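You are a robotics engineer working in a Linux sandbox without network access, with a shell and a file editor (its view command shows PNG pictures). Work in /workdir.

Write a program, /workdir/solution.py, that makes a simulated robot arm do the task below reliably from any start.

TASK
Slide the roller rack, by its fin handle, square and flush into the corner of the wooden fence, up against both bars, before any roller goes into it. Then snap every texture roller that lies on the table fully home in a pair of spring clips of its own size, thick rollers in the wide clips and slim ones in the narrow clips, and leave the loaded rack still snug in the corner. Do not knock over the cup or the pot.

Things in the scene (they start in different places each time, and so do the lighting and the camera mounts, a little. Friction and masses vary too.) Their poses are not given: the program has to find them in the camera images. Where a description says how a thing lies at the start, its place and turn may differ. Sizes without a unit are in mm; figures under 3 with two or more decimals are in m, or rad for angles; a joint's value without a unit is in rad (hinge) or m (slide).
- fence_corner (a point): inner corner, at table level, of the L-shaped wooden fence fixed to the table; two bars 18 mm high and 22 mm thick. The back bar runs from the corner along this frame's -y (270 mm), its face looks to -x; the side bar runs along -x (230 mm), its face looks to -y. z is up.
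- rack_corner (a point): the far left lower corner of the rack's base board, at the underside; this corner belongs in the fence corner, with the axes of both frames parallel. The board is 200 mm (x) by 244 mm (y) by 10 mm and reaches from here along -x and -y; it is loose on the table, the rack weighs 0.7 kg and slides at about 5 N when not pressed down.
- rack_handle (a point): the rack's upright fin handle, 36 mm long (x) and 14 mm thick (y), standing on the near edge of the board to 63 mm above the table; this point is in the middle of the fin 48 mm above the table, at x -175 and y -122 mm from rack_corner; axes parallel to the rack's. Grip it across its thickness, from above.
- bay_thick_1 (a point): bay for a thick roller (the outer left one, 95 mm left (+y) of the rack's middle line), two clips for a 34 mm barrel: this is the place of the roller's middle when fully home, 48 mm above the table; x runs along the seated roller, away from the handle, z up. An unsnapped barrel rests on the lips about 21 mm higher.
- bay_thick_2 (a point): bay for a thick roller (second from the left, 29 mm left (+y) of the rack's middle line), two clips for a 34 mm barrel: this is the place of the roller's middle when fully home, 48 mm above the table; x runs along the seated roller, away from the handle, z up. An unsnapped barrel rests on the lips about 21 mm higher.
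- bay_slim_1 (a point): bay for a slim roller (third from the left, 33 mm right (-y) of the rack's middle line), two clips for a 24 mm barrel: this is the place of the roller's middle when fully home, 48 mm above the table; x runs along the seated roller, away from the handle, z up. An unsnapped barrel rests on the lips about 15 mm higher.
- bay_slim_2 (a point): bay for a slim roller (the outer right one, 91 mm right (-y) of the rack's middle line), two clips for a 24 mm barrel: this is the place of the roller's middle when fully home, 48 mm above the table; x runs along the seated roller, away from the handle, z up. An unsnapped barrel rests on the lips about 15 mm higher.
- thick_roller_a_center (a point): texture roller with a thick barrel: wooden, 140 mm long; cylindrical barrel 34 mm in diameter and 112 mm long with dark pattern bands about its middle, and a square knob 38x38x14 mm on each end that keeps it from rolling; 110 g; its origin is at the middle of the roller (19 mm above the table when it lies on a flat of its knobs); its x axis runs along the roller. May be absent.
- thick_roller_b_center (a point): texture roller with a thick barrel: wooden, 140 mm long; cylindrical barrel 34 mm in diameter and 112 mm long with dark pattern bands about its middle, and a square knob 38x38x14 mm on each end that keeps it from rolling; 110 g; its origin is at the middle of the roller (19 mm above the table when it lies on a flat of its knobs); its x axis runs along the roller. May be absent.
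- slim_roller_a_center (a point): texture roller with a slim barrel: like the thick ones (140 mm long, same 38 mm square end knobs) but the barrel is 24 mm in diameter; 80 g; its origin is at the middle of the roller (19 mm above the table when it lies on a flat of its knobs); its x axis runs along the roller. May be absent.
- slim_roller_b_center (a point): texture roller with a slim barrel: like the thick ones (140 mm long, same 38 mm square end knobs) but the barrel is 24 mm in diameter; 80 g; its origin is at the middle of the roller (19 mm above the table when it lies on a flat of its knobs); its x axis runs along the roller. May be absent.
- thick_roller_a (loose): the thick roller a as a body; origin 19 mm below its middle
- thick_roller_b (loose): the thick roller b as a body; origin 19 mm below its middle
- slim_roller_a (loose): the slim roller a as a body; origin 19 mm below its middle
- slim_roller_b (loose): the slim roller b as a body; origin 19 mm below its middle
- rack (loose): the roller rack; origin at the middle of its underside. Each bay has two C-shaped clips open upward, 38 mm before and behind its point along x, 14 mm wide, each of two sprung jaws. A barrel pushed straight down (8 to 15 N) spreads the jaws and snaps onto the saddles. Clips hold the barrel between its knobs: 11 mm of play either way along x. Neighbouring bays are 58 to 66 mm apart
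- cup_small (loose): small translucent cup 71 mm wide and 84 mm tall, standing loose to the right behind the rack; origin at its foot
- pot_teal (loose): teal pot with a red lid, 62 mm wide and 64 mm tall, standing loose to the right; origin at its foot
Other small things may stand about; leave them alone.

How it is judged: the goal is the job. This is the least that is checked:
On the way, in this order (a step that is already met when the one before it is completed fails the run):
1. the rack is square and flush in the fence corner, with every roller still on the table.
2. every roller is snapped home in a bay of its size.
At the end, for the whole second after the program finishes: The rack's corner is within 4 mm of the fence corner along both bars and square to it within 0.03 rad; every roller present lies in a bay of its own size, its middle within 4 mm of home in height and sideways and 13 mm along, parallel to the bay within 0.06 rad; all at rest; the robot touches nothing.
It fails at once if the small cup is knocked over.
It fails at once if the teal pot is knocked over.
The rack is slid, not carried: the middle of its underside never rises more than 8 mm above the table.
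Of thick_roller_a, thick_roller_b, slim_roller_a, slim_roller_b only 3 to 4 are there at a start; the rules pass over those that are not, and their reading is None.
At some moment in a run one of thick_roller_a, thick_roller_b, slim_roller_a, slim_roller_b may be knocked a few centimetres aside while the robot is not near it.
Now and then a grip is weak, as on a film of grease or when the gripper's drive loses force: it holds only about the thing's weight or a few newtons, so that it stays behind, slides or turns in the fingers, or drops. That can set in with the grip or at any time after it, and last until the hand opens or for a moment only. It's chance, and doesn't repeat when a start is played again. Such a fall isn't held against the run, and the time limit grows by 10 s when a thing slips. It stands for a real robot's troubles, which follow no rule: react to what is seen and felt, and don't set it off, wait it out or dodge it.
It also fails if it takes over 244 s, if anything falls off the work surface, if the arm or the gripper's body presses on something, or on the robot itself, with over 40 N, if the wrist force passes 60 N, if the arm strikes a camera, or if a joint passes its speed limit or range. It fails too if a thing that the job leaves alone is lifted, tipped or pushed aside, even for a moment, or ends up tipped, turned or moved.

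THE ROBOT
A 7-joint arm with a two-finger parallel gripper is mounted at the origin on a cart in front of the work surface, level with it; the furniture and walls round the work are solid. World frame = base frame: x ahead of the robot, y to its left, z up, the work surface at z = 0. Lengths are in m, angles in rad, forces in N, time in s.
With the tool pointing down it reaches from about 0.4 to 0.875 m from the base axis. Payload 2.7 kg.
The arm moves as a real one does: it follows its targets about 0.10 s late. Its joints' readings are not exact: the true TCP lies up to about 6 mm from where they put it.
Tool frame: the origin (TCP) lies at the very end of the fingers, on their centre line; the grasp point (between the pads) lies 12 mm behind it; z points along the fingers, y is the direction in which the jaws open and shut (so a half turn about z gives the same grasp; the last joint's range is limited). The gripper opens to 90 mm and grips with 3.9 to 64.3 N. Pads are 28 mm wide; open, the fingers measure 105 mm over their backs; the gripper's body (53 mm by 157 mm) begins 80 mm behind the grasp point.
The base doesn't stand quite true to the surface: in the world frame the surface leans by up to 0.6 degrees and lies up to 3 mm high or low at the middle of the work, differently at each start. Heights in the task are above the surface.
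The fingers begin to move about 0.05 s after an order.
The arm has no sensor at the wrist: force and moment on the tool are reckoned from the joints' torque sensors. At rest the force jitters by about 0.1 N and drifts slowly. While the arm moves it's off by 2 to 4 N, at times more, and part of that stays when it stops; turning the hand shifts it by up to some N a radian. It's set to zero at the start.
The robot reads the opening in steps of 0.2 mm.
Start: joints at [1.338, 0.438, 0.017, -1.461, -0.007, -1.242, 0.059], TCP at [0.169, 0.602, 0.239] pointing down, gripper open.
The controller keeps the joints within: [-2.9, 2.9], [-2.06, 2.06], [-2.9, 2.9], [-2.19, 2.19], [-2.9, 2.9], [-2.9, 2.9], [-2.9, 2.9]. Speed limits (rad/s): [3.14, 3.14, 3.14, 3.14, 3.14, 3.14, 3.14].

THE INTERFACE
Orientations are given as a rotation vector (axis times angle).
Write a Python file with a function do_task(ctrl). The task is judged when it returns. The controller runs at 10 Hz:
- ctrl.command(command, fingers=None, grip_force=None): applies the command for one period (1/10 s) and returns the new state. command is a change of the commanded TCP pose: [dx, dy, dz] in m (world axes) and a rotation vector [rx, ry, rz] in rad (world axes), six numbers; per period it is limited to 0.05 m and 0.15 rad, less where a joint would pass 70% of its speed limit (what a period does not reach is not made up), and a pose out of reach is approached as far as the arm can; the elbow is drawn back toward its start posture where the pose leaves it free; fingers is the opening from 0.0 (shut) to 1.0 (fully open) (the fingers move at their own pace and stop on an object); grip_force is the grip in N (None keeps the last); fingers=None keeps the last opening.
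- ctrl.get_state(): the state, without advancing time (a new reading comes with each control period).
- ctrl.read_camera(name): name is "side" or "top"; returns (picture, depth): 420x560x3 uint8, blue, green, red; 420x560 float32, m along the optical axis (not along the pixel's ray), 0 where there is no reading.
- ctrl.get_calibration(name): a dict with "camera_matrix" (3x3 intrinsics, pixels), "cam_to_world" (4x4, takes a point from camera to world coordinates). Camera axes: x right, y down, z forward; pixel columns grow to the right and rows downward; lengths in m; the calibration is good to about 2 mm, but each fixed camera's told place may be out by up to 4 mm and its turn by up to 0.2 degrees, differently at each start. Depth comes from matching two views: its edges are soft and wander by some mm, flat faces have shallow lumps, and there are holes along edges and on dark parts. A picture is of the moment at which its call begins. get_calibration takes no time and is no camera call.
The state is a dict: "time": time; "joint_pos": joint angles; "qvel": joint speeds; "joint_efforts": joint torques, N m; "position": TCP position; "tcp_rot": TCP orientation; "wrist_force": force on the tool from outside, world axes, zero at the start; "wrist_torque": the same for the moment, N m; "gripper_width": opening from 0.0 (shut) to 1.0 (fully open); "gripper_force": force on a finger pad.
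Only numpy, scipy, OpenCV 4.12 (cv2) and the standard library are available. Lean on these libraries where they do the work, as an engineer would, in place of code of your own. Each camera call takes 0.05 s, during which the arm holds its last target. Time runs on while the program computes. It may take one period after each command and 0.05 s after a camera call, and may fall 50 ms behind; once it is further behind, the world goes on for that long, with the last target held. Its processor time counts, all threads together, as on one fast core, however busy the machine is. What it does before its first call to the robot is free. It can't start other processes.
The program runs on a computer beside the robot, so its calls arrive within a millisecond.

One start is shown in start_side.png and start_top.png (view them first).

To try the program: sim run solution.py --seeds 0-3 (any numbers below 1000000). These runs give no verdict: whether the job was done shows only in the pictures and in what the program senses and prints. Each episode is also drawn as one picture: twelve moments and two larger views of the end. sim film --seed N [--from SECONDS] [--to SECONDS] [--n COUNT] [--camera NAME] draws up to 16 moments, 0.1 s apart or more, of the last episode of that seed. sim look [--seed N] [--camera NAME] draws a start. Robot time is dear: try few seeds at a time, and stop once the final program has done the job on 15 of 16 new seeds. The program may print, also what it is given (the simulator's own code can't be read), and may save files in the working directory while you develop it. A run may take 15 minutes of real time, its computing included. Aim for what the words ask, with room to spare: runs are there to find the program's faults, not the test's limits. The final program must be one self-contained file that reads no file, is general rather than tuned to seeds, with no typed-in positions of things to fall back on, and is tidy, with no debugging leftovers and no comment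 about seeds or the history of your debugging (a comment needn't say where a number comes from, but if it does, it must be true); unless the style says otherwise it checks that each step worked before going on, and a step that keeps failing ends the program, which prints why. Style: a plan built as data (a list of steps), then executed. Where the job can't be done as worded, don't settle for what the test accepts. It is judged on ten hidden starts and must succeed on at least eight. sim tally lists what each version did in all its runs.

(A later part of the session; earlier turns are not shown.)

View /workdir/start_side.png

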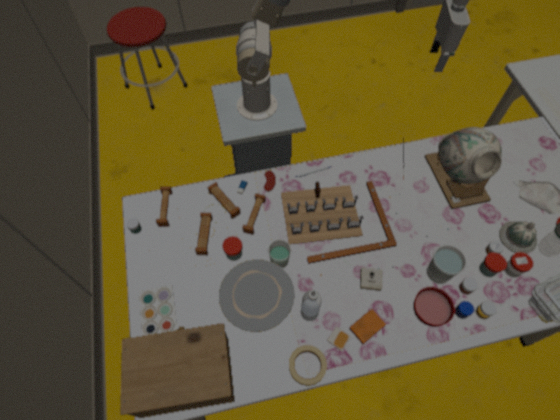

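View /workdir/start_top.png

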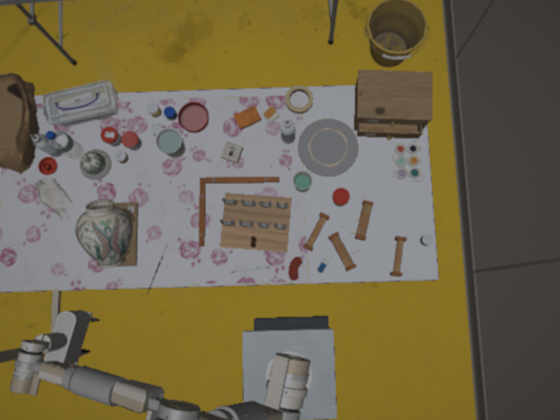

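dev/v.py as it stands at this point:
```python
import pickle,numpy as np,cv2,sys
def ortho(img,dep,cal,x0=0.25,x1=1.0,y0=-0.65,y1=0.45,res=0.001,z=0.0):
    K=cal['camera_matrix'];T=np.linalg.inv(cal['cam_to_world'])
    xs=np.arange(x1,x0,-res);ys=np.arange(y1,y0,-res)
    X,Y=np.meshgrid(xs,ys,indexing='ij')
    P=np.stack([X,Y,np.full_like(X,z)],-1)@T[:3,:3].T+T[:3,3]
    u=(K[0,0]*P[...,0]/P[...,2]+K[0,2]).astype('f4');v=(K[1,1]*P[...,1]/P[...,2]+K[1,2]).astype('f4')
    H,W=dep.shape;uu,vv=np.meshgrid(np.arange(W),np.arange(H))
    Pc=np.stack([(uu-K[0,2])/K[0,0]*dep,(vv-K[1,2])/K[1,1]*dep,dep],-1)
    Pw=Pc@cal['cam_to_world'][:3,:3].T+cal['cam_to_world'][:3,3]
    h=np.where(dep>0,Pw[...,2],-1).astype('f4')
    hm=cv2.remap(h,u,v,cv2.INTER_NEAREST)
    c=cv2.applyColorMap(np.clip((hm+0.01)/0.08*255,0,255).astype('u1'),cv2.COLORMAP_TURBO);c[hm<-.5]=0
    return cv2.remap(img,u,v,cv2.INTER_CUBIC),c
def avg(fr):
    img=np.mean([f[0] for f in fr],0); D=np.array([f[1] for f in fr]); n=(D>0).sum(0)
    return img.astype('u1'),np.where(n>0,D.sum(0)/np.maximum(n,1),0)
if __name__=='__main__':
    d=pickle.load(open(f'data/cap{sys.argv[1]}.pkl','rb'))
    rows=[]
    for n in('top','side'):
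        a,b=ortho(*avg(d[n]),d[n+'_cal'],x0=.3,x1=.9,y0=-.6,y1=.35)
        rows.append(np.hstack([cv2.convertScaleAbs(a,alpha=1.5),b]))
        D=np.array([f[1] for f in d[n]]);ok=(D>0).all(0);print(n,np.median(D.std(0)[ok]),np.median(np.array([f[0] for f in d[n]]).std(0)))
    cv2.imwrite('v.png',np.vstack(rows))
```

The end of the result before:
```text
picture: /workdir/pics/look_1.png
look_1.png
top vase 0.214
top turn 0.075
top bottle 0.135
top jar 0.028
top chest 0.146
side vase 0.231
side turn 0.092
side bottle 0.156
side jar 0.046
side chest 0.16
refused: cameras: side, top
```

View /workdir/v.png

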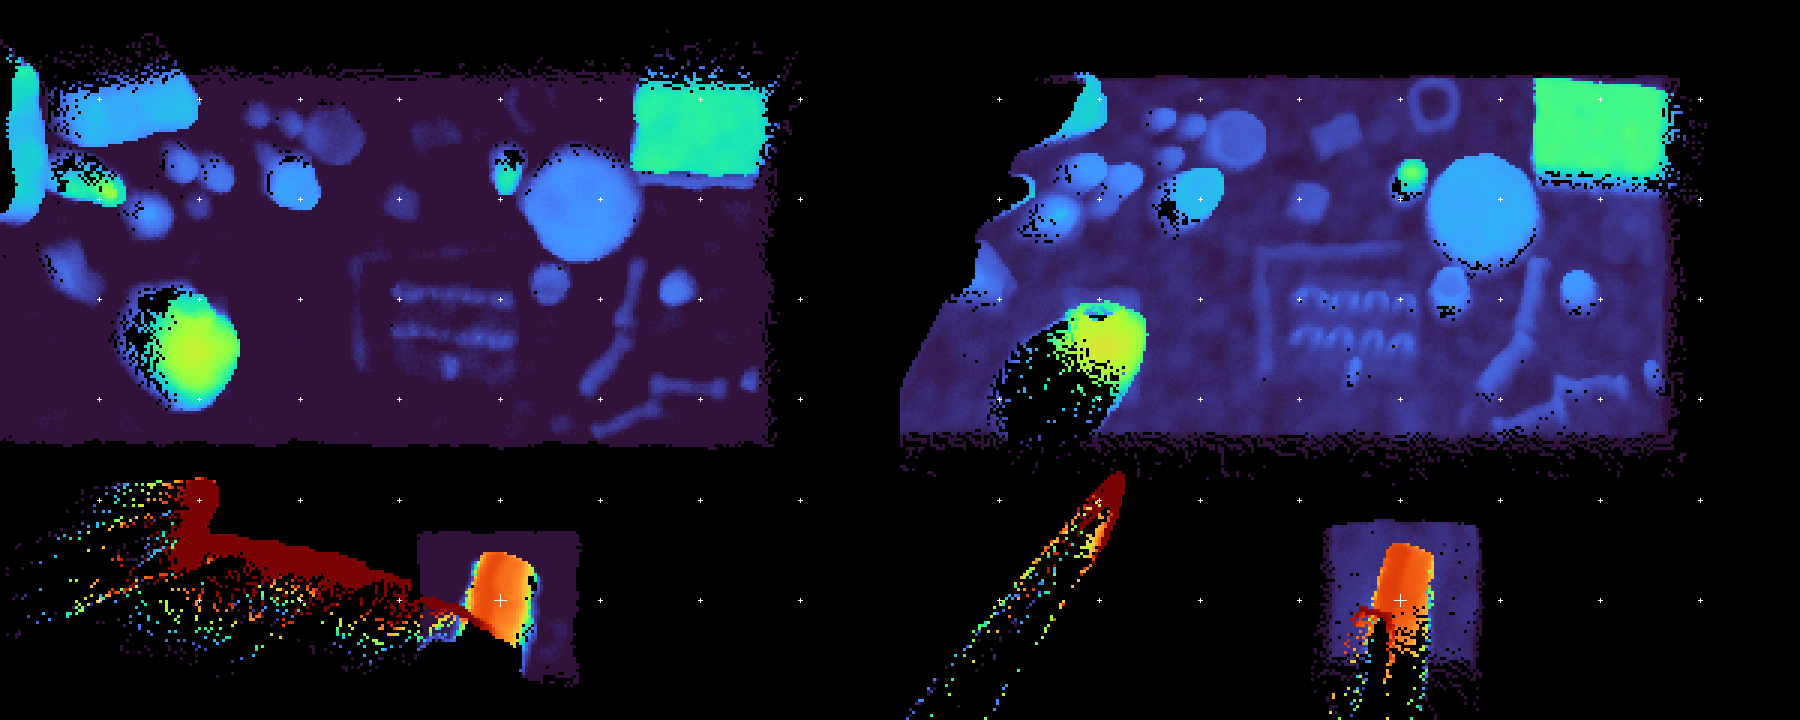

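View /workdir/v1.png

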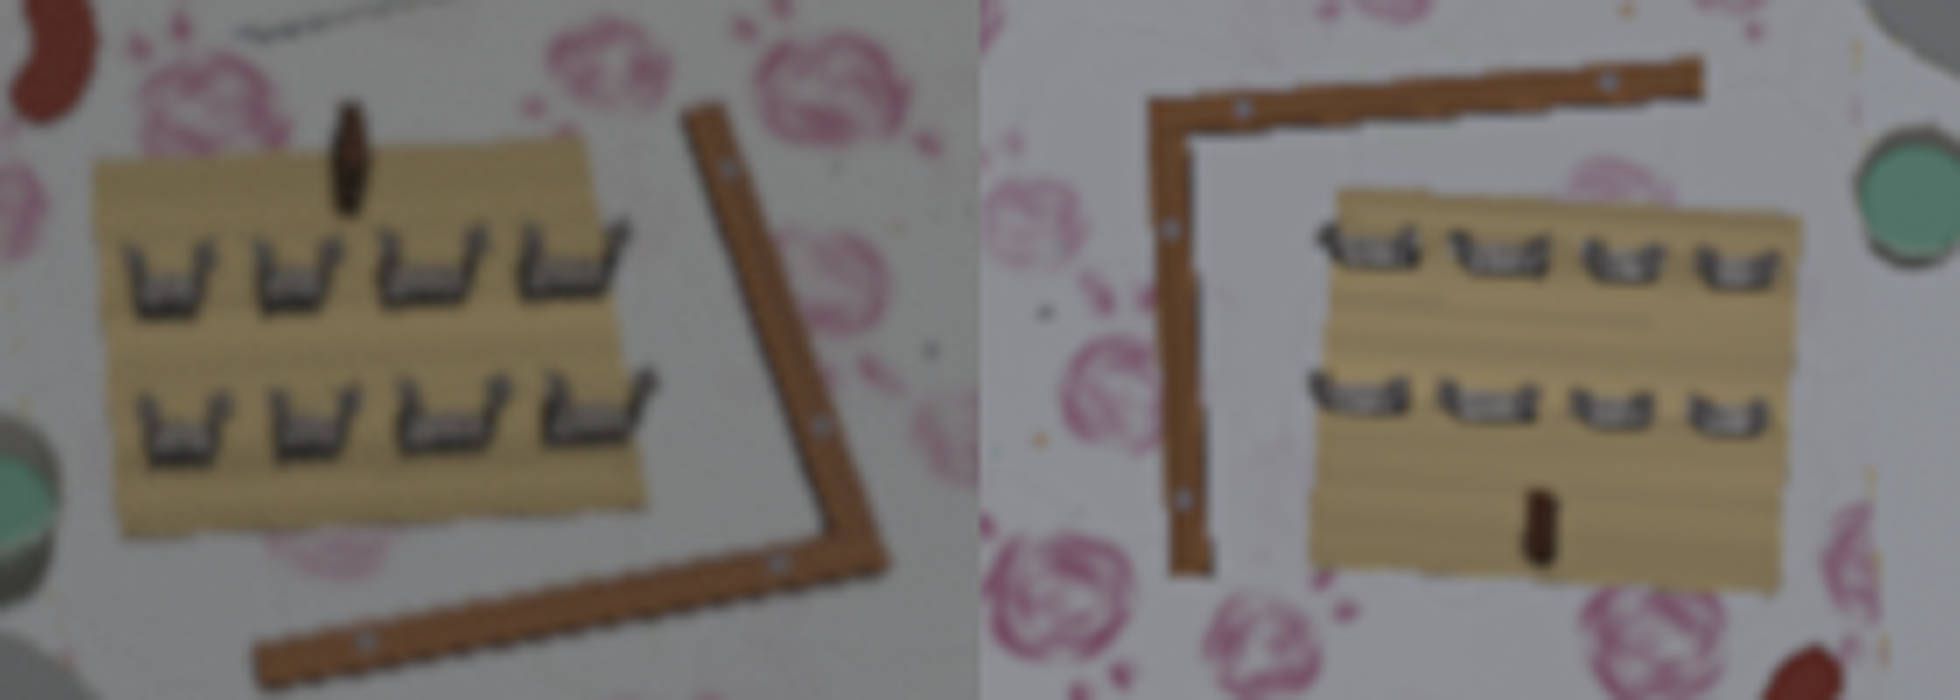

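```bash
cd /workdir; cat > dev/col.py <<'E'
import sys;sys.path.insert(0,'dev')
from v import *
t=[]
for k in range(8):
  for n in ('top','side'):
    d=pickle.load(open(f'data/cap{k}.pkl','rb'))
    a,b=ortho(*avg(d[n]),d[n+'_cal'],x0=.3,x1=.85,y0=-.5,y1=.40,res=.002)
    a=a.astype('f4');w=np.median(a.reshape(-1,3),0);a/=w
    B,G,R=cv2.split(a)
    pink=(B>G*1.08)&(R>G*1.1)
    print(k,n,w,(1-a[pink].mean(0)).round(3), ((B-G)[pink].mean()/(R-G)[pink].mean()).round(3))
    Y=.43*R+.57*G-B;Q=1-(3*R-G)/2
    if k in(1,3,6): t.append(np.hstack([np.clip(Y*600+40,0,255),np.clip(Q*200+50,0,255)]))
cv2.imwrite('v.png',np.vstack([np.hstack(t[i:i+2]) for i in range(0,6,2)]).astype('u1'))
E
python3 dev/col.py
```

View /workdir/v.png

```text
0 top [139. 147. 154.] [0.205 0.287 0.11 ] 0.466
0 side [105. 112. 117.] [0.201 0.283 0.098] 0.442
1 top [131. 145. 153.] [0.216 0.298 0.119] 0.461
1 side [106. 119. 127.] [0.191 0.273 0.087] 0.441
2 top [142. 146. 154.] [0.215 0.294 0.115] 0.44
2 side [ 99. 106. 112.] [0.196 0.277 0.097] 0.449
3 top [145. 141. 139.] [0.206 0.289 0.111] 0.469
3 side [122. 122. 122.] [0.164 0.244 0.079] 0.487
4 top [142. 151. 156.] [0.206 0.285 0.115] 0.462
4 side [113. 121. 127.] [0.174 0.255 0.084] 0.469
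5 top [140. 136. 135.] [0.21  0.284 0.11 ] 0.427
5 side [106. 109. 108.] [0.193 0.275 0.09 ] 0.445
6 top [148. 141. 138.] [0.206 0.287 0.111] 0.464
6 side [117. 114. 113.] [0.178 0.261 0.087] 0.477
7 top [147. 143. 143.] [0.22  0.301 0.118] 0.443
7 side [123. 122. 123.] [0.17  0.248 0.085] 0.477
```

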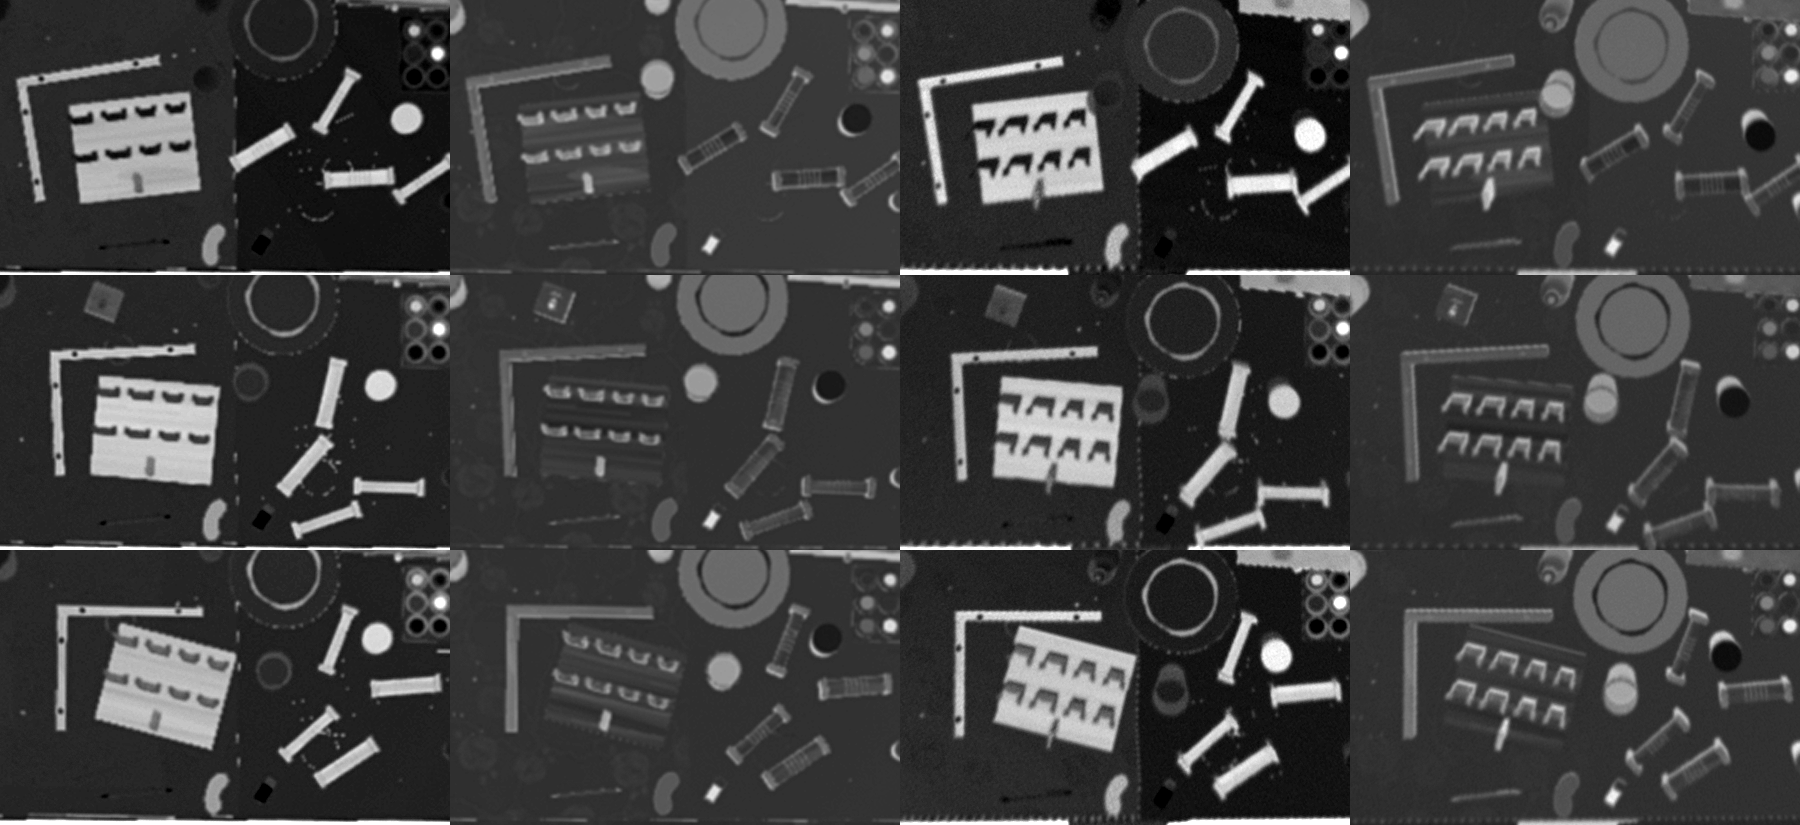

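```bash
cd /workdir; cat > dev/p1.py <<'E'
import itertools
from dataclasses import dataclass, field

import cv2
import numpy as np
from scipy.optimize import least_squares
from scipy.spatial.transform import Rotation
from scipy.special import expit

cv2.setNumThreads(1)

BOARD = (0.200, 0.244, 0.010)
HANDLE = np.array([-0.175, -0.122, 0.048])
BAY_X = -0.078
HOME_Z = 0.048
RADIUS = {"thick": 0.017, "slim": 0.012}
BAYS = [("thick", -0.027), ("thick", -0.093), ("slim", -0.155), ("slim", -0.213)]
KNOB = 0.019
CAMERAS = ("top", "side")
CELL = 0.003
AREA = (0.24, 0.93, -0.66, 0.48)
GRID = np.stack(np.meshgrid(np.arange(*AREA[:2], CELL), np.arange(*AREA[2:], CELL), indexing="ij"), -1)

def box(xs, ys, zs):
    return np.array(list(itertools.product(xs, ys, zs)), float)

def place(points, pose):
    x, y, z, yaw, pitch = pose
    c, s, cp, sp = np.cos(yaw), np.sin(yaw), np.cos(pitch), np.sin(pitch)
    turn = np.array([[c * cp, -s, c * sp], [s * cp, c, s * sp], [-sp, 0, cp]])
    return np.asarray(points) @ turn.T + (x, y, z)

def fence_shape():
    bars = [((0, 0.022), (-0.270, 0.022)), ((-0.230, 0.022), (0, 0.022))]
    return ([("bar side", box(*bar, (0, 0.018))) for bar in bars]
            + [("bar top", box(*bar, (0.018,))) for bar in bars])

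def rack_shape(BAY_X=BAY_X, a=0.005, top=0.022, b=0.003):
    outline = ((-BOARD[0], 0), (-BOARD[1], 0))
    parts = [("board side", box(*outline, (0, BOARD[2]))), ("board top", box(*outline, (BOARD[2],)))]
    for (size, y), dx in itertools.product(BAYS, (-0.038, 0.038)):
        r, xs = RADIUS[size], (BAY_X + dx - 0.007, BAY_X + dx + 0.007)
        parts.append(("clip", box(xs, (y - r, y + r), (BOARD[2], HOME_Z - r))))
        parts.append(("saddle", box(xs, (y - r, y + r), (HOME_Z - r,))))
        for side in (-1, 1):
            parts.append(("clip", box(xs, (y + side * (r+b-.003), y + side * (r + a)), (0.02, HOME_Z + top*r/.017))))
    parts.append(("handle", box(HANDLE[0] + np.array([-0.018, 0.018]), HANDLE[1] + np.array([-0.007, 0.007]), (BOARD[2], 0.063))))
    return parts

def roller_shape(radius):
    angle = np.linspace(0, 2 * np.pi, 16, endpoint=False)
    def barrel(r):
        return np.array([(x, r * np.cos(a), r * np.sin(a)) for x in (-0.056, 0.056) for a in angle])
    ends = ((-0.070, -0.056), (0.056, 0.070))
    return ([("knob side", box(end, (-KNOB, KNOB), (-KNOB, KNOB))) for end in ends]
            + [("barrel edge", barrel(radius)), ("barrel", barrel(0.7 * radius))]
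            + [("knob top", box(end, (-KNOB, KNOB), (KNOB,))) for end in ends])

def posed(shape, pose):
    return [(paint, place(points, pose)) for paint, points in shape]

class Camera:
    def __init__(self, cal):
        self.K = np.array(cal["camera_matrix"]); T=np.array(cal["cam_to_world"])
        self.R, self.origin = T[:3,:3], T[:3,3].copy()
        self.plane=None
    def project(self, p):
        q = (p - self.origin) @ self.R @ self.K.T
        return q[..., :2] / q[..., 2:]

class View:
    def __init__(self, cam, frames):
        self.cam=cam
        picture = np.mean([f[0] for f in frames], 0, dtype=np.float32)
        depths = np.array([f[1] for f in frames]); n=(depths>0).sum(0)
        depth = depths.sum(0)/np.maximum(n,1)
        v,u=np.indices(depth.shape)
        rays=np.stack([u,v,np.ones_like(u)],-1)@(cam.R@np.linalg.inv(cam.K)).T
        P=cam.origin+rays*depth[...,None]
        valid=n>len(frames)/2
        if cam.plane is None:
            m=valid&(P[...,0]>AREA[0])&(P[...,0]<AREA[1])&(P[...,1]>AREA[2])&(P[...,1]<AREA[3])&(abs(P[...,2])<.05)
            A=np.c_[P[m][:,:2],np.ones(m.sum())]; z=P[m][:,2]; c=np.array([0,0,np.median(z)])
            for tol in (.015,.01,.007,.006):
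                k=abs(A@c-z)<tol; c=np.linalg.lstsq(A[k],z[k],rcond=None)[0]
            cam.plane=c; cam.white=np.median(picture[m][k],0)
        self.height=np.where(valid,P[...,2]-P[...,:2]@cam.plane[:2]-cam.plane[2],0).astype('f4')
        self.picture=picture
        B,G,R=cv2.split(picture/cam.white)
        self.tone=np.dstack([.45*R+.55*G-B,.4*(1-(3*R-G)/2)])
        red=cv2.dilate((R>2.3*G).astype('u1'),np.ones((3,3)))>0
        self.wood=np.clip(self.tone[...,0]/.2,0,1)*((self.height>-.02)&(self.height<.1)&~red)
        self.clear=cv2.dilate((self.height>.11).astype('u1'),np.ones((7,7)))==0
    def plan(self,image,z):
        uv=self.cam.project(np.dstack([GRID,np.full(GRID.shape[:2],z)])).astype('f4')
        return cv2.remap(image.astype('f4'),uv,None,cv2.INTER_LINEAR)

def paint_layers(cam, parts, corner, size, blur=0.55):
    layers={}
    for paint,points in parts:
        hull=cv2.convexHull((cam.project(points)-corner).astype('f4'))[:,0]
        lo=np.maximum(hull.min(0)-3,0).astype(int); hi=np.minimum(hull.max(0)+4,size).astype(int)
        layer=layers.setdefault(paint,np.zeros(size[::-1],'f4'))
        if (hi<=lo).any() or len(hull)<3: continue
        edge=np.roll(hull,-1,0)-hull; edge/=np.linalg.norm(edge,axis=1,keepdims=True)+1e-9
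        u=np.arange(lo[0],hi[0],dtype='f4')[None,None,:]-hull[:,0,None,None]
        v=np.arange(lo[1],hi[1],dtype='f4')[None,:,None]-hull[:,1,None,None]
        cover=np.clip((edge[:,0,None,None]*v-edge[:,1,None,None]*u).min(0)+.5,0,1)
        w=np.s_[lo[1]:hi[1],lo[0]:hi[0]]
        for l in layers.values(): l[w]*=1-cover
        layer[w]+=cover
    return np.stack([cv2.GaussianBlur(l,(7,7),BLUR[0]) for l in layers.values()],-1)
BLUR=[0.9]
def fit(views, model, start, unit, focus=None, dbg=None):
    start=np.array(start,float); unit=np.array(unit)
    patches=[]
    for view in views:
        uv=[view.cam.project(p) for _,p in (focus or model(start))]
        mask=np.zeros(view.height.shape,'u1')
        for q in uv: cv2.fillConvexPoly(mask,cv2.convexHull(q.round().astype('i4')),1)
        mask=cv2.dilate(mask,np.ones((9,9)))*view.clear
        x,y,w,h=cv2.boundingRect(mask)
        keep=mask[y:y+h,x:x+w]>0
        patches.append((view.cam,np.array([x,y]),(w,h),keep,view.tone[y:y+h,x:x+w][keep]))
    def residual(step):
        parts=model(start+step*unit); out=[]
        for cam,corner,size,keep,seen in patches:
            A=paint_layers(cam,parts,corner,size)[keep].astype(float); A=np.c_[A,1-A.sum(1)]
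            c=np.linalg.solve(A.T@A+1e-3*np.eye(A.shape[1]),A.T@seen)
            out.append((A@c-seen).ravel())
            if dbg is not None:
                im=np.zeros((*keep.shape,2));im[keep]=A@c;s=im*0;s[keep]=seen;dbg[id(cam)]=(s,im)
        return np.concatenate(out)
    def jac(step):
        r=residual(step)
        return np.stack([(residual(step+.3*e)-r)/.3 for e in np.eye(len(step))],1)
    res=least_squares(residual,np.zeros(len(start)),jac,loss='soft_l1',f_scale=.03,max_nfev=15,xtol=1e-2,ftol=1e-4)
    return start+res.x*unit,np.sqrt(np.mean(res.fun**2))

def stamp(shape,pose,half):
    n=2*half+1; im=np.zeros((n,n),'f4')
    for _,p in posed(shape,pose):
        cv2.fillConvexPoly(im,cv2.convexHull(((p[:,1::-1]/CELL+half)*16).round().astype('i4')),1,shift=4)
    return im

def search(wood,shape,yaws,rim=4):
    pts=np.vstack([p for _,p in shape]); mid=(pts.min(0)+pts.max(0))/2*(1,1,0)
    half=int(np.linalg.norm((pts-mid)[:,:2],axis=1).max()/CELL)+rim+1
    best=(-9,None)
    for yaw in yaws:
        off=-place(mid,(0,0,0,yaw,0))
        inside=stamp(shape,(*off,yaw,0),half); ring=cv2.dilate(inside,np.ones((2*rim+1,)*2))-inside
        s=cv2.filter2D(wood,-1,inside/inside.sum()-ring/ring.sum(),borderType=cv2.BORDER_CONSTANT)
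        i=np.unravel_index(s.argmax(),s.shape)
        if s[i]>best[0]: best=(s[i],np.array([*(GRID[i]+off[:2]),0,yaw,0]))
    return best
def erase(wood,shape,pose,grow=1):
    m=np.zeros(wood.shape,'u1')
    for _,p in posed(shape,pose):
        cv2.fillConvexPoly(m,cv2.convexHull((((p[:,:2]-GRID[0,0])[:,::-1]/CELL)*16).round().astype('i4')),1,shift=4)
    wood[cv2.dilate(m,np.ones((2*grow+1,)*2))>0]=0
E
cat > dev/t1.py <<'E'
import sys,time,pickle;sys.path.insert(0,'dev')
from p1 import *
np.set_printoptions(precision=4,suppress=True,linewidth=200)
F=fence_shape();R=rack_shape()
for k in range(8):
    d=pickle.load(open(f'data/cap{k}.pkl','rb'))
    t=time.process_time()
    V=[View(Camera(d[n+'_cal']),d[n][:4]) for n in CAMERAS]
    wood=np.mean([v.plan(v.wood,.014) for v in V],0)
    t1=time.process_time()
    sr,r=search(wood,R[:1],np.arange(-.75,.75,.04)); w2=wood.copy();erase(w2,R[:1],r,2)
    sf,f=search(w2,F,np.arange(-.75,.75,.03))
    print('seed',k,sr,r,sf,f,t1-t,time.process_time()-t1)
    P=lambda p:(p[0],p[1],0,p[2],0)
    for v in V:
        t=time.process_time();dbg={}
        ff,e=fit([v],lambda p:posed(F,P(p)),f[[0,1,3]],(.001,.001,.005))
        rr,e2=fit([v],lambda p:posed(rack_shape(*p[3:]),P(p)),[*r[[0,1,3]],BAY_X,.005,.022,.003],(.001,.001,.005,.001,.001,.001,.001),dbg=dbg)
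        print('  ',ff,round(e,3),rr,round(e2,3),(rr[:3]-ff),round(time.process_time()-t,2))
        if k==3:
            s,m=dbg[id(v.cam)];cv2.imwrite(f'v_{V.index(v)}.png',cv2.resize(np.vstack([np.hstack([s[...,c],m[...,c],s[...,c]-m[...,c]+.1]) for c in(0,1)])*600+40,None,fx=4,fy=4,interpolation=0))
E
python3 dev/t1.py
```

View /workdir/v_1.png

```text
seed 0 0.76992226 [ 0.6273  0.2497  0.     -0.07    0.    ] 0.70941997 [ 0.6855  0.2774  0.     -0.18    0.    ] 0.09917767100000008 0.35226677399999984
   [ 0.686   0.2733 -0.1777] 0.021 [ 0.6267  0.251  -0.0589 -0.0741  0.0062  0.0249  0.0038] 0.018 [-0.0594 -0.0223  0.1188] 0.73
   [ 0.6817  0.277  -0.1729] 0.034 [ 0.6214  0.2545 -0.058  -0.0769  0.0041  0.0228  0.0044] 0.024 [-0.0603 -0.0224  0.1149] 1.37
seed 1 0.70128495 [0.6413 0.2599 0.     0.13   0.    ] 0.64642036 [0.6783 0.3391 0.     0.15   0.    ] 0.21613816499999983 0.373498616
   [0.6728 0.3414 0.1602] 0.021 [ 0.6387  0.2635  0.1178 -0.0737  0.0061  0.0192  0.0033] 0.02 [-0.0341 -0.0779 -0.0424] 0.87
   [0.6827 0.3335 0.1593] 0.024 [ 0.6468  0.257   0.1148 -0.0773  0.0042  0.0237  0.0055] 0.03 [-0.0359 -0.0765 -0.0446] 1.3
seed 2 0.7364732 [ 0.6436  0.2629  0.     -0.03    0.    ] 0.72948086 [ 0.7027  0.3092  0.     -0.09    0.    ] 0.254033755 0.3668360270000006
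   [ 0.6991  0.3039 -0.1025] 0.024 [ 0.6373  0.266  -0.0101 -0.0738  0.0055  0.0217  0.004 ] 0.018 [-0.0618 -0.0379  0.0924] 0.64
   [ 0.7059  0.306  -0.1023] 0.028 [ 0.6442  0.2685 -0.013  -0.0777  0.0041  0.022   0.0049] 0.024 [-0.0617 -0.0374  0.0893] 1.06
seed 3 0.74528295 [ 0.6528  0.1973  0.     -0.11    0.    ] 0.6831272 [0.6754 0.277  0.     0.06   0.    ] 0.22658933299999973 0.44235181900000065
   [0.6752 0.2768 0.0438] 0.022 [ 0.649   0.2035 -0.091  -0.0741  0.0065  0.0218  0.0027] 0.016 [-0.0262 -0.0733 -0.1348] 0.73
   [0.6809 0.2701 0.0499] 0.019 [ 0.6532  0.1968 -0.0875 -0.0771  0.0047  0.0195  0.0038] 0.019 [-0.0277 -0.0733 -0.1375] 1.17
seed 4 0.77383083 [ 0.6638  0.2303  0.     -0.35    0.    ] 0.74612236 [ 0.6974  0.3021  0.     -0.15    0.    ] 0.23185385100000033 0.4097643919999996
   [ 0.695   0.3018 -0.1491] 0.021 [ 0.6636  0.2277 -0.3704 -0.0743  0.0037  0.0359  0.0054] 0.02 [-0.0313 -0.0741 -0.2213] 1.02
   [ 0.6975  0.3029 -0.1404] 0.025 [ 0.6664  0.229  -0.364  -0.0789  0.0044  0.0163  0.003 ] 0.027 [-0.0311 -0.0739 -0.2236] 1.3
seed 5 0.7099544 [ 0.6631  0.2167  0.     -0.15    0.    ] 0.6758495 [ 0.6867  0.2888  0.     -0.03    0.    ] 0.2443101770000009 0.3999298669999991
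   [ 0.6853  0.283  -0.043 ] 0.017 [ 0.6573  0.2183 -0.1255 -0.0737  0.006   0.0287  0.0037] 0.013 [-0.0281 -0.0648 -0.0824] 1.02
   [ 0.6928  0.2872 -0.0464] 0.023 [ 0.6631  0.2231 -0.1318 -0.0772  0.0045  0.0221  0.0039] 0.02 [-0.0297 -0.0641 -0.0854] 1.79
seed 6 0.7933791 [ 0.7042  0.165   0.     -0.23    0.    ] 0.70491165 [0.713 0.265 0.    0.    0.   ] 0.21226677900000013 0.3897536799999983
   [ 0.7136  0.2622 -0.0114] 0.026 [ 0.7043  0.1612 -0.2594 -0.0739  0.0056  0.0226  0.0037] 0.017 [-0.0094 -0.101  -0.248 ] 0.37
   [ 0.7154  0.2631 -0.003 ] 0.03 [ 0.7062  0.1616 -0.2528 -0.0786  0.0052  0.0159  0.0031] 0.023 [-0.0093 -0.1015 -0.2499] 1.01
seed 7 0.7926195 [ 0.6543  0.2107  0.     -0.07    0.    ] 0.6733222 [0.6814 0.301  0.     0.06   0.    ] 0.2676663769999976 0.3651411600000003
   [0.6813 0.2959 0.0525] 0.023 [ 0.655   0.2106 -0.0757 -0.0736  0.0062  0.0201  0.0035] 0.017 [-0.0263 -0.0853 -0.1281] 1.0
   [0.6817 0.2991 0.0553] 0.019 [ 0.6553  0.2133 -0.077  -0.0772  0.0045  0.0218  0.0042] 0.027 [-0.0264 -0.0858 -0.1323] 1.23
[ WARN:0@4.171] global loadsave.cpp:1063 imwrite_ Unsupported depth image for selected encoder is fallbacked to CV_8U.
```

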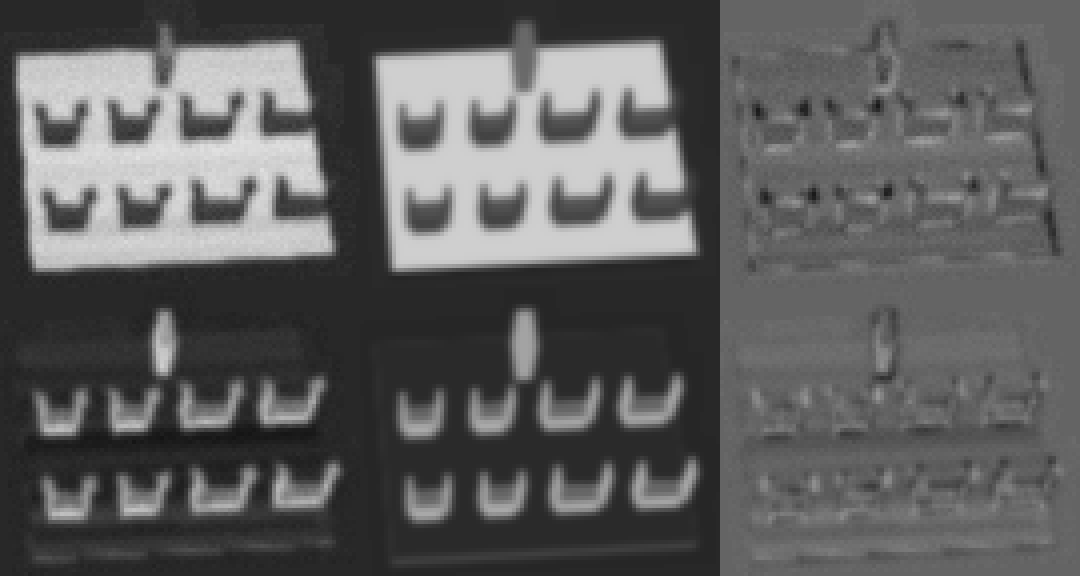

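```bash
cd /workdir; sed -i 's/^BAY_X = .*/BAY_X = -0.075/' dev/p1.py; cat >> dev/p1.py <<'E'
def flat(p,z=0): return np.array([p[0],p[1],z,p[2],0])
def survey(V):
    F=fence_shape();R=rack_shape()
    wood=np.mean([v.plan(v.wood,.014) for v in V],0)
    sr,r=search(wood,R[:1],np.arange(-.75,.75,.04)); w2=wood.copy();erase(w2,R[:1],r,2)
    sf,f=search(w2,F,np.arange(-.75,.75,.03))
    fs=np.array([fit([v],lambda p:posed(F,flat(p)),f[[0,1,3]],(.001,.001,.005))[0] for v in V])
    f=fs.mean(0)
    for v,q in zip(V,fs): v.cam.origin[:2]+=place((-.06,-.08,0),flat(f))[:2]-place((-.06,-.08,0),flat(q))[:2]
    r,_=fit(V,lambda p:posed(R,flat(p)),r[[0,1,3]],(.001,.001,.005))
    return flat(f),flat(r)
def rollers(V,f,r):
    wood=np.mean([v.plan(v.wood,.022) for v in V],0)
    erase(wood,fence_shape(),f,2);erase(wood,rack_shape()[:1],r,2)
    out=[]
    for i in range(5):
        s,p=search(wood,roller_shape(.0145),np.arange(0,np.pi,np.pi/30),rim=3)
        if s<.4: print('  stop',s);break
        q,e=fit(V,lambda q:posed(roller_shape(q[3]),flat(q,KNOB)),[*p[[0,1,3]],.0145],(.001,.001,.015,.001))
        print('  ',round(s,2),p[[0,1,3]],q,round(e,3))
        out.append(q); erase(wood,roller_shape(.017),flat(q),1)
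    return out
E
cat > dev/t2.py <<'E'
import sys,time,pickle;sys.path.insert(0,'dev')
from p1 import *
np.set_printoptions(precision=4,suppress=True,linewidth=200)
for k in range(8):
    d=pickle.load(open(f'data/cap{k}.pkl','rb'))
    t=time.process_time()
    V=[View(Camera(d[n+'_cal']),d[n][:4]) for n in CAMERAS]
    f,r=survey(V);t1=time.process_time();print(k,f,r);rollers(V,f,r);print(t1-t,time.process_time()-t1)
E
OMP_NUM_THREADS=1 OPENBLAS_NUM_THREADS=1 python3 dev/t2.py
```

```text
0 [ 0.6839  0.2751  0.     -0.1753  0.    ] [ 0.6243  0.2523  0.     -0.0592  0.    ]
   0.8 [ 0.447  -0.366   2.7227] [ 0.447  -0.3675  2.7118  0.0156] 0.022
   0.73 [ 0.459  -0.279   2.7227] [ 0.4631 -0.2818  2.6754  0.0154] 0.042
   0.67 [ 0.51   -0.174   2.8274] [ 0.5103 -0.1751  2.8215  0.0122] 0.021
   0.66 [ 0.597 -0.33   0.   ] [ 0.5962 -0.3285 -0.0018  0.0111] 0.05
   0.5 [0.915  0.108  1.5708] [0.9412 0.1018 1.9537 0.0284] 0.068
0.697203452 0.9879291989999999
1 [0.6777 0.3374 0.     0.1598 0.    ] [0.6431 0.2597 0.     0.1153 0.    ]
   0.78 [ 0.555  -0.126   2.0944] [ 0.5539 -0.1252  2.1182  0.0163] 0.033
   0.69 [ 0.495  -0.318   1.6755] [ 0.4926 -0.3152  1.6196  0.017 ] 0.053
   0.66 [ 0.492  -0.447   2.1991] [ 0.4916 -0.4456  2.1611  0.0122] 0.057
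   0.64 [ 0.645 -0.273  2.618] [ 0.6455 -0.2722  2.6068  0.0136] 0.025
   0.52 [0.915  0.108  1.5708] [0.9395 0.1016 1.9583 0.0282] 0.068
0.589239064 0.9468094050000002
2 [ 0.7025  0.3049  0.     -0.1024  0.    ] [ 0.6406  0.2669  0.     -0.0114  0.    ]
   0.7 [ 0.405  -0.315   0.1047] [ 0.3973 -0.316   0.1186  0.0159] 0.102
   0.66 [ 0.492  -0.156   0.9425] [ 0.4935 -0.1552  0.97    0.0113] 0.031
   0.65 [ 0.549  -0.309   0.4189] [ 0.5508 -0.3065  0.3946  0.0114] 0.055
   0.51 [0.915  0.105  1.5708] [0.9397 0.0974 1.9521 0.0282] 0.069
   0.46 [ 0.756 -0.549  0.   ] [ 0.7541 -0.5647 -0.0155  0.0255] 0.124
0.6287590079999998 1.0142611100000005
3 [0.6781 0.2735 0.     0.0469 0.    ] [ 0.6515  0.1995  0.     -0.0904  0.    ]
   0.78 [ 0.612  -0.261   2.9322] [ 0.6106 -0.2611  2.9188  0.0153] 0.03
   0.76 [ 0.468  -0.21    2.4086] [ 0.4688 -0.2098  2.4354  0.0155] 0.039
   0.66 [ 0.426  -0.378   1.5708] [ 0.4268 -0.3747  1.5517  0.0106] 0.034
   0.66 [ 0.363 -0.255  1.885] [ 0.362  -0.2524  1.9174  0.0097] 0.086
   0.53 [0.915  0.108  1.5708] [0.9374 0.1003 1.9428 0.0279] 0.064
0.5918590020000005 0.9732625859999997
4 [ 0.6962  0.3024  0.     -0.1447  0.    ] [ 0.6648  0.2283  0.     -0.3671  0.    ]
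   0.79 [ 0.441  -0.264   1.0472] [ 0.4405 -0.2651  1.0373  0.0149] 0.034
   0.73 [ 0.54   -0.42    1.5708] [ 0.5395 -0.4148  1.5297  0.015 ] 0.042
   0.66 [ 0.474  -0.12    1.0472] [ 0.4741 -0.1183  1.0739  0.0132] 0.033
   0.66 [ 0.546  -0.27    1.6755] [ 0.5474 -0.2736  1.6722  0.0132] 0.045
   0.47 [0.918  0.105  1.6755] [0.945  0.104  1.9406 0.0292] 0.071
0.6290656079999994 0.9414143090000007
5 [ 0.6891  0.2851  0.     -0.0447  0.    ] [ 0.6604  0.2202  0.     -0.1301  0.    ]
   0.77 [ 0.408 -0.369  0.   ] [ 0.3954 -0.3696  0.0273  0.0153] 0.094
   0.66 [ 0.582  -0.288   2.4086] [ 0.5834 -0.2903  2.4785  0.0118] 0.027
   0.66 [ 0.498  -0.111   1.0472] [ 0.4987 -0.1087  1.003   0.0124] 0.034
   0.49 [0.915  0.111  1.5708] [0.9431 0.1036 1.9864 0.0296] 0.068
   0.43 [ 0.663 -0.543  0.   ] [ 0.6658 -0.5588 -0.0089  0.0237] 0.141
0.6123762240000001 1.1276564960000002
6 [ 0.7145  0.2626  0.     -0.0072  0.    ] [ 0.7047  0.1612  0.     -0.2563  0.    ]
   0.8 [ 0.576  -0.408   1.6755] [ 0.5756 -0.4048  1.6612  0.0146] 0.024
   0.79 [ 0.423  -0.288   2.1991] [ 0.4242 -0.2881  2.159   0.0147] 0.025
   0.7 [ 0.48   -0.213   2.3038] [ 0.4794 -0.2142  2.3002  0.0134] 0.025
   0.69 [ 0.666  -0.273   2.7227] [ 0.6665 -0.2724  2.7737  0.0151] 0.026
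   0.52 [0.915  0.108  1.5708] [0.9395 0.1003 1.955  0.0284] 0.07
0.6205623710000001 0.9138156580000008
7 [0.6815 0.2975 0.     0.0539 0.    ] [ 0.6553  0.2114  0.     -0.0776  0.    ]
   0.79 [ 0.528  -0.435   2.3038] [ 0.5267 -0.4348  2.2749  0.0151] 0.038
   0.71 [ 0.357  -0.378   1.3614] [ 0.3562 -0.3773  1.3593  0.0149] 0.117
   0.69 [ 0.435  -0.312   2.0944] [ 0.4337 -0.3121  2.0705  0.0102] 0.04
   0.52 [0.915  0.111  1.5708] [0.9383 0.103  1.9524 0.0289] 0.065
   0.42 [0.312  0.165  1.6755] [0.3504 0.1658 1.5957 0.0392] 0.12
0.6174192529999996 1.0684275979999995
```

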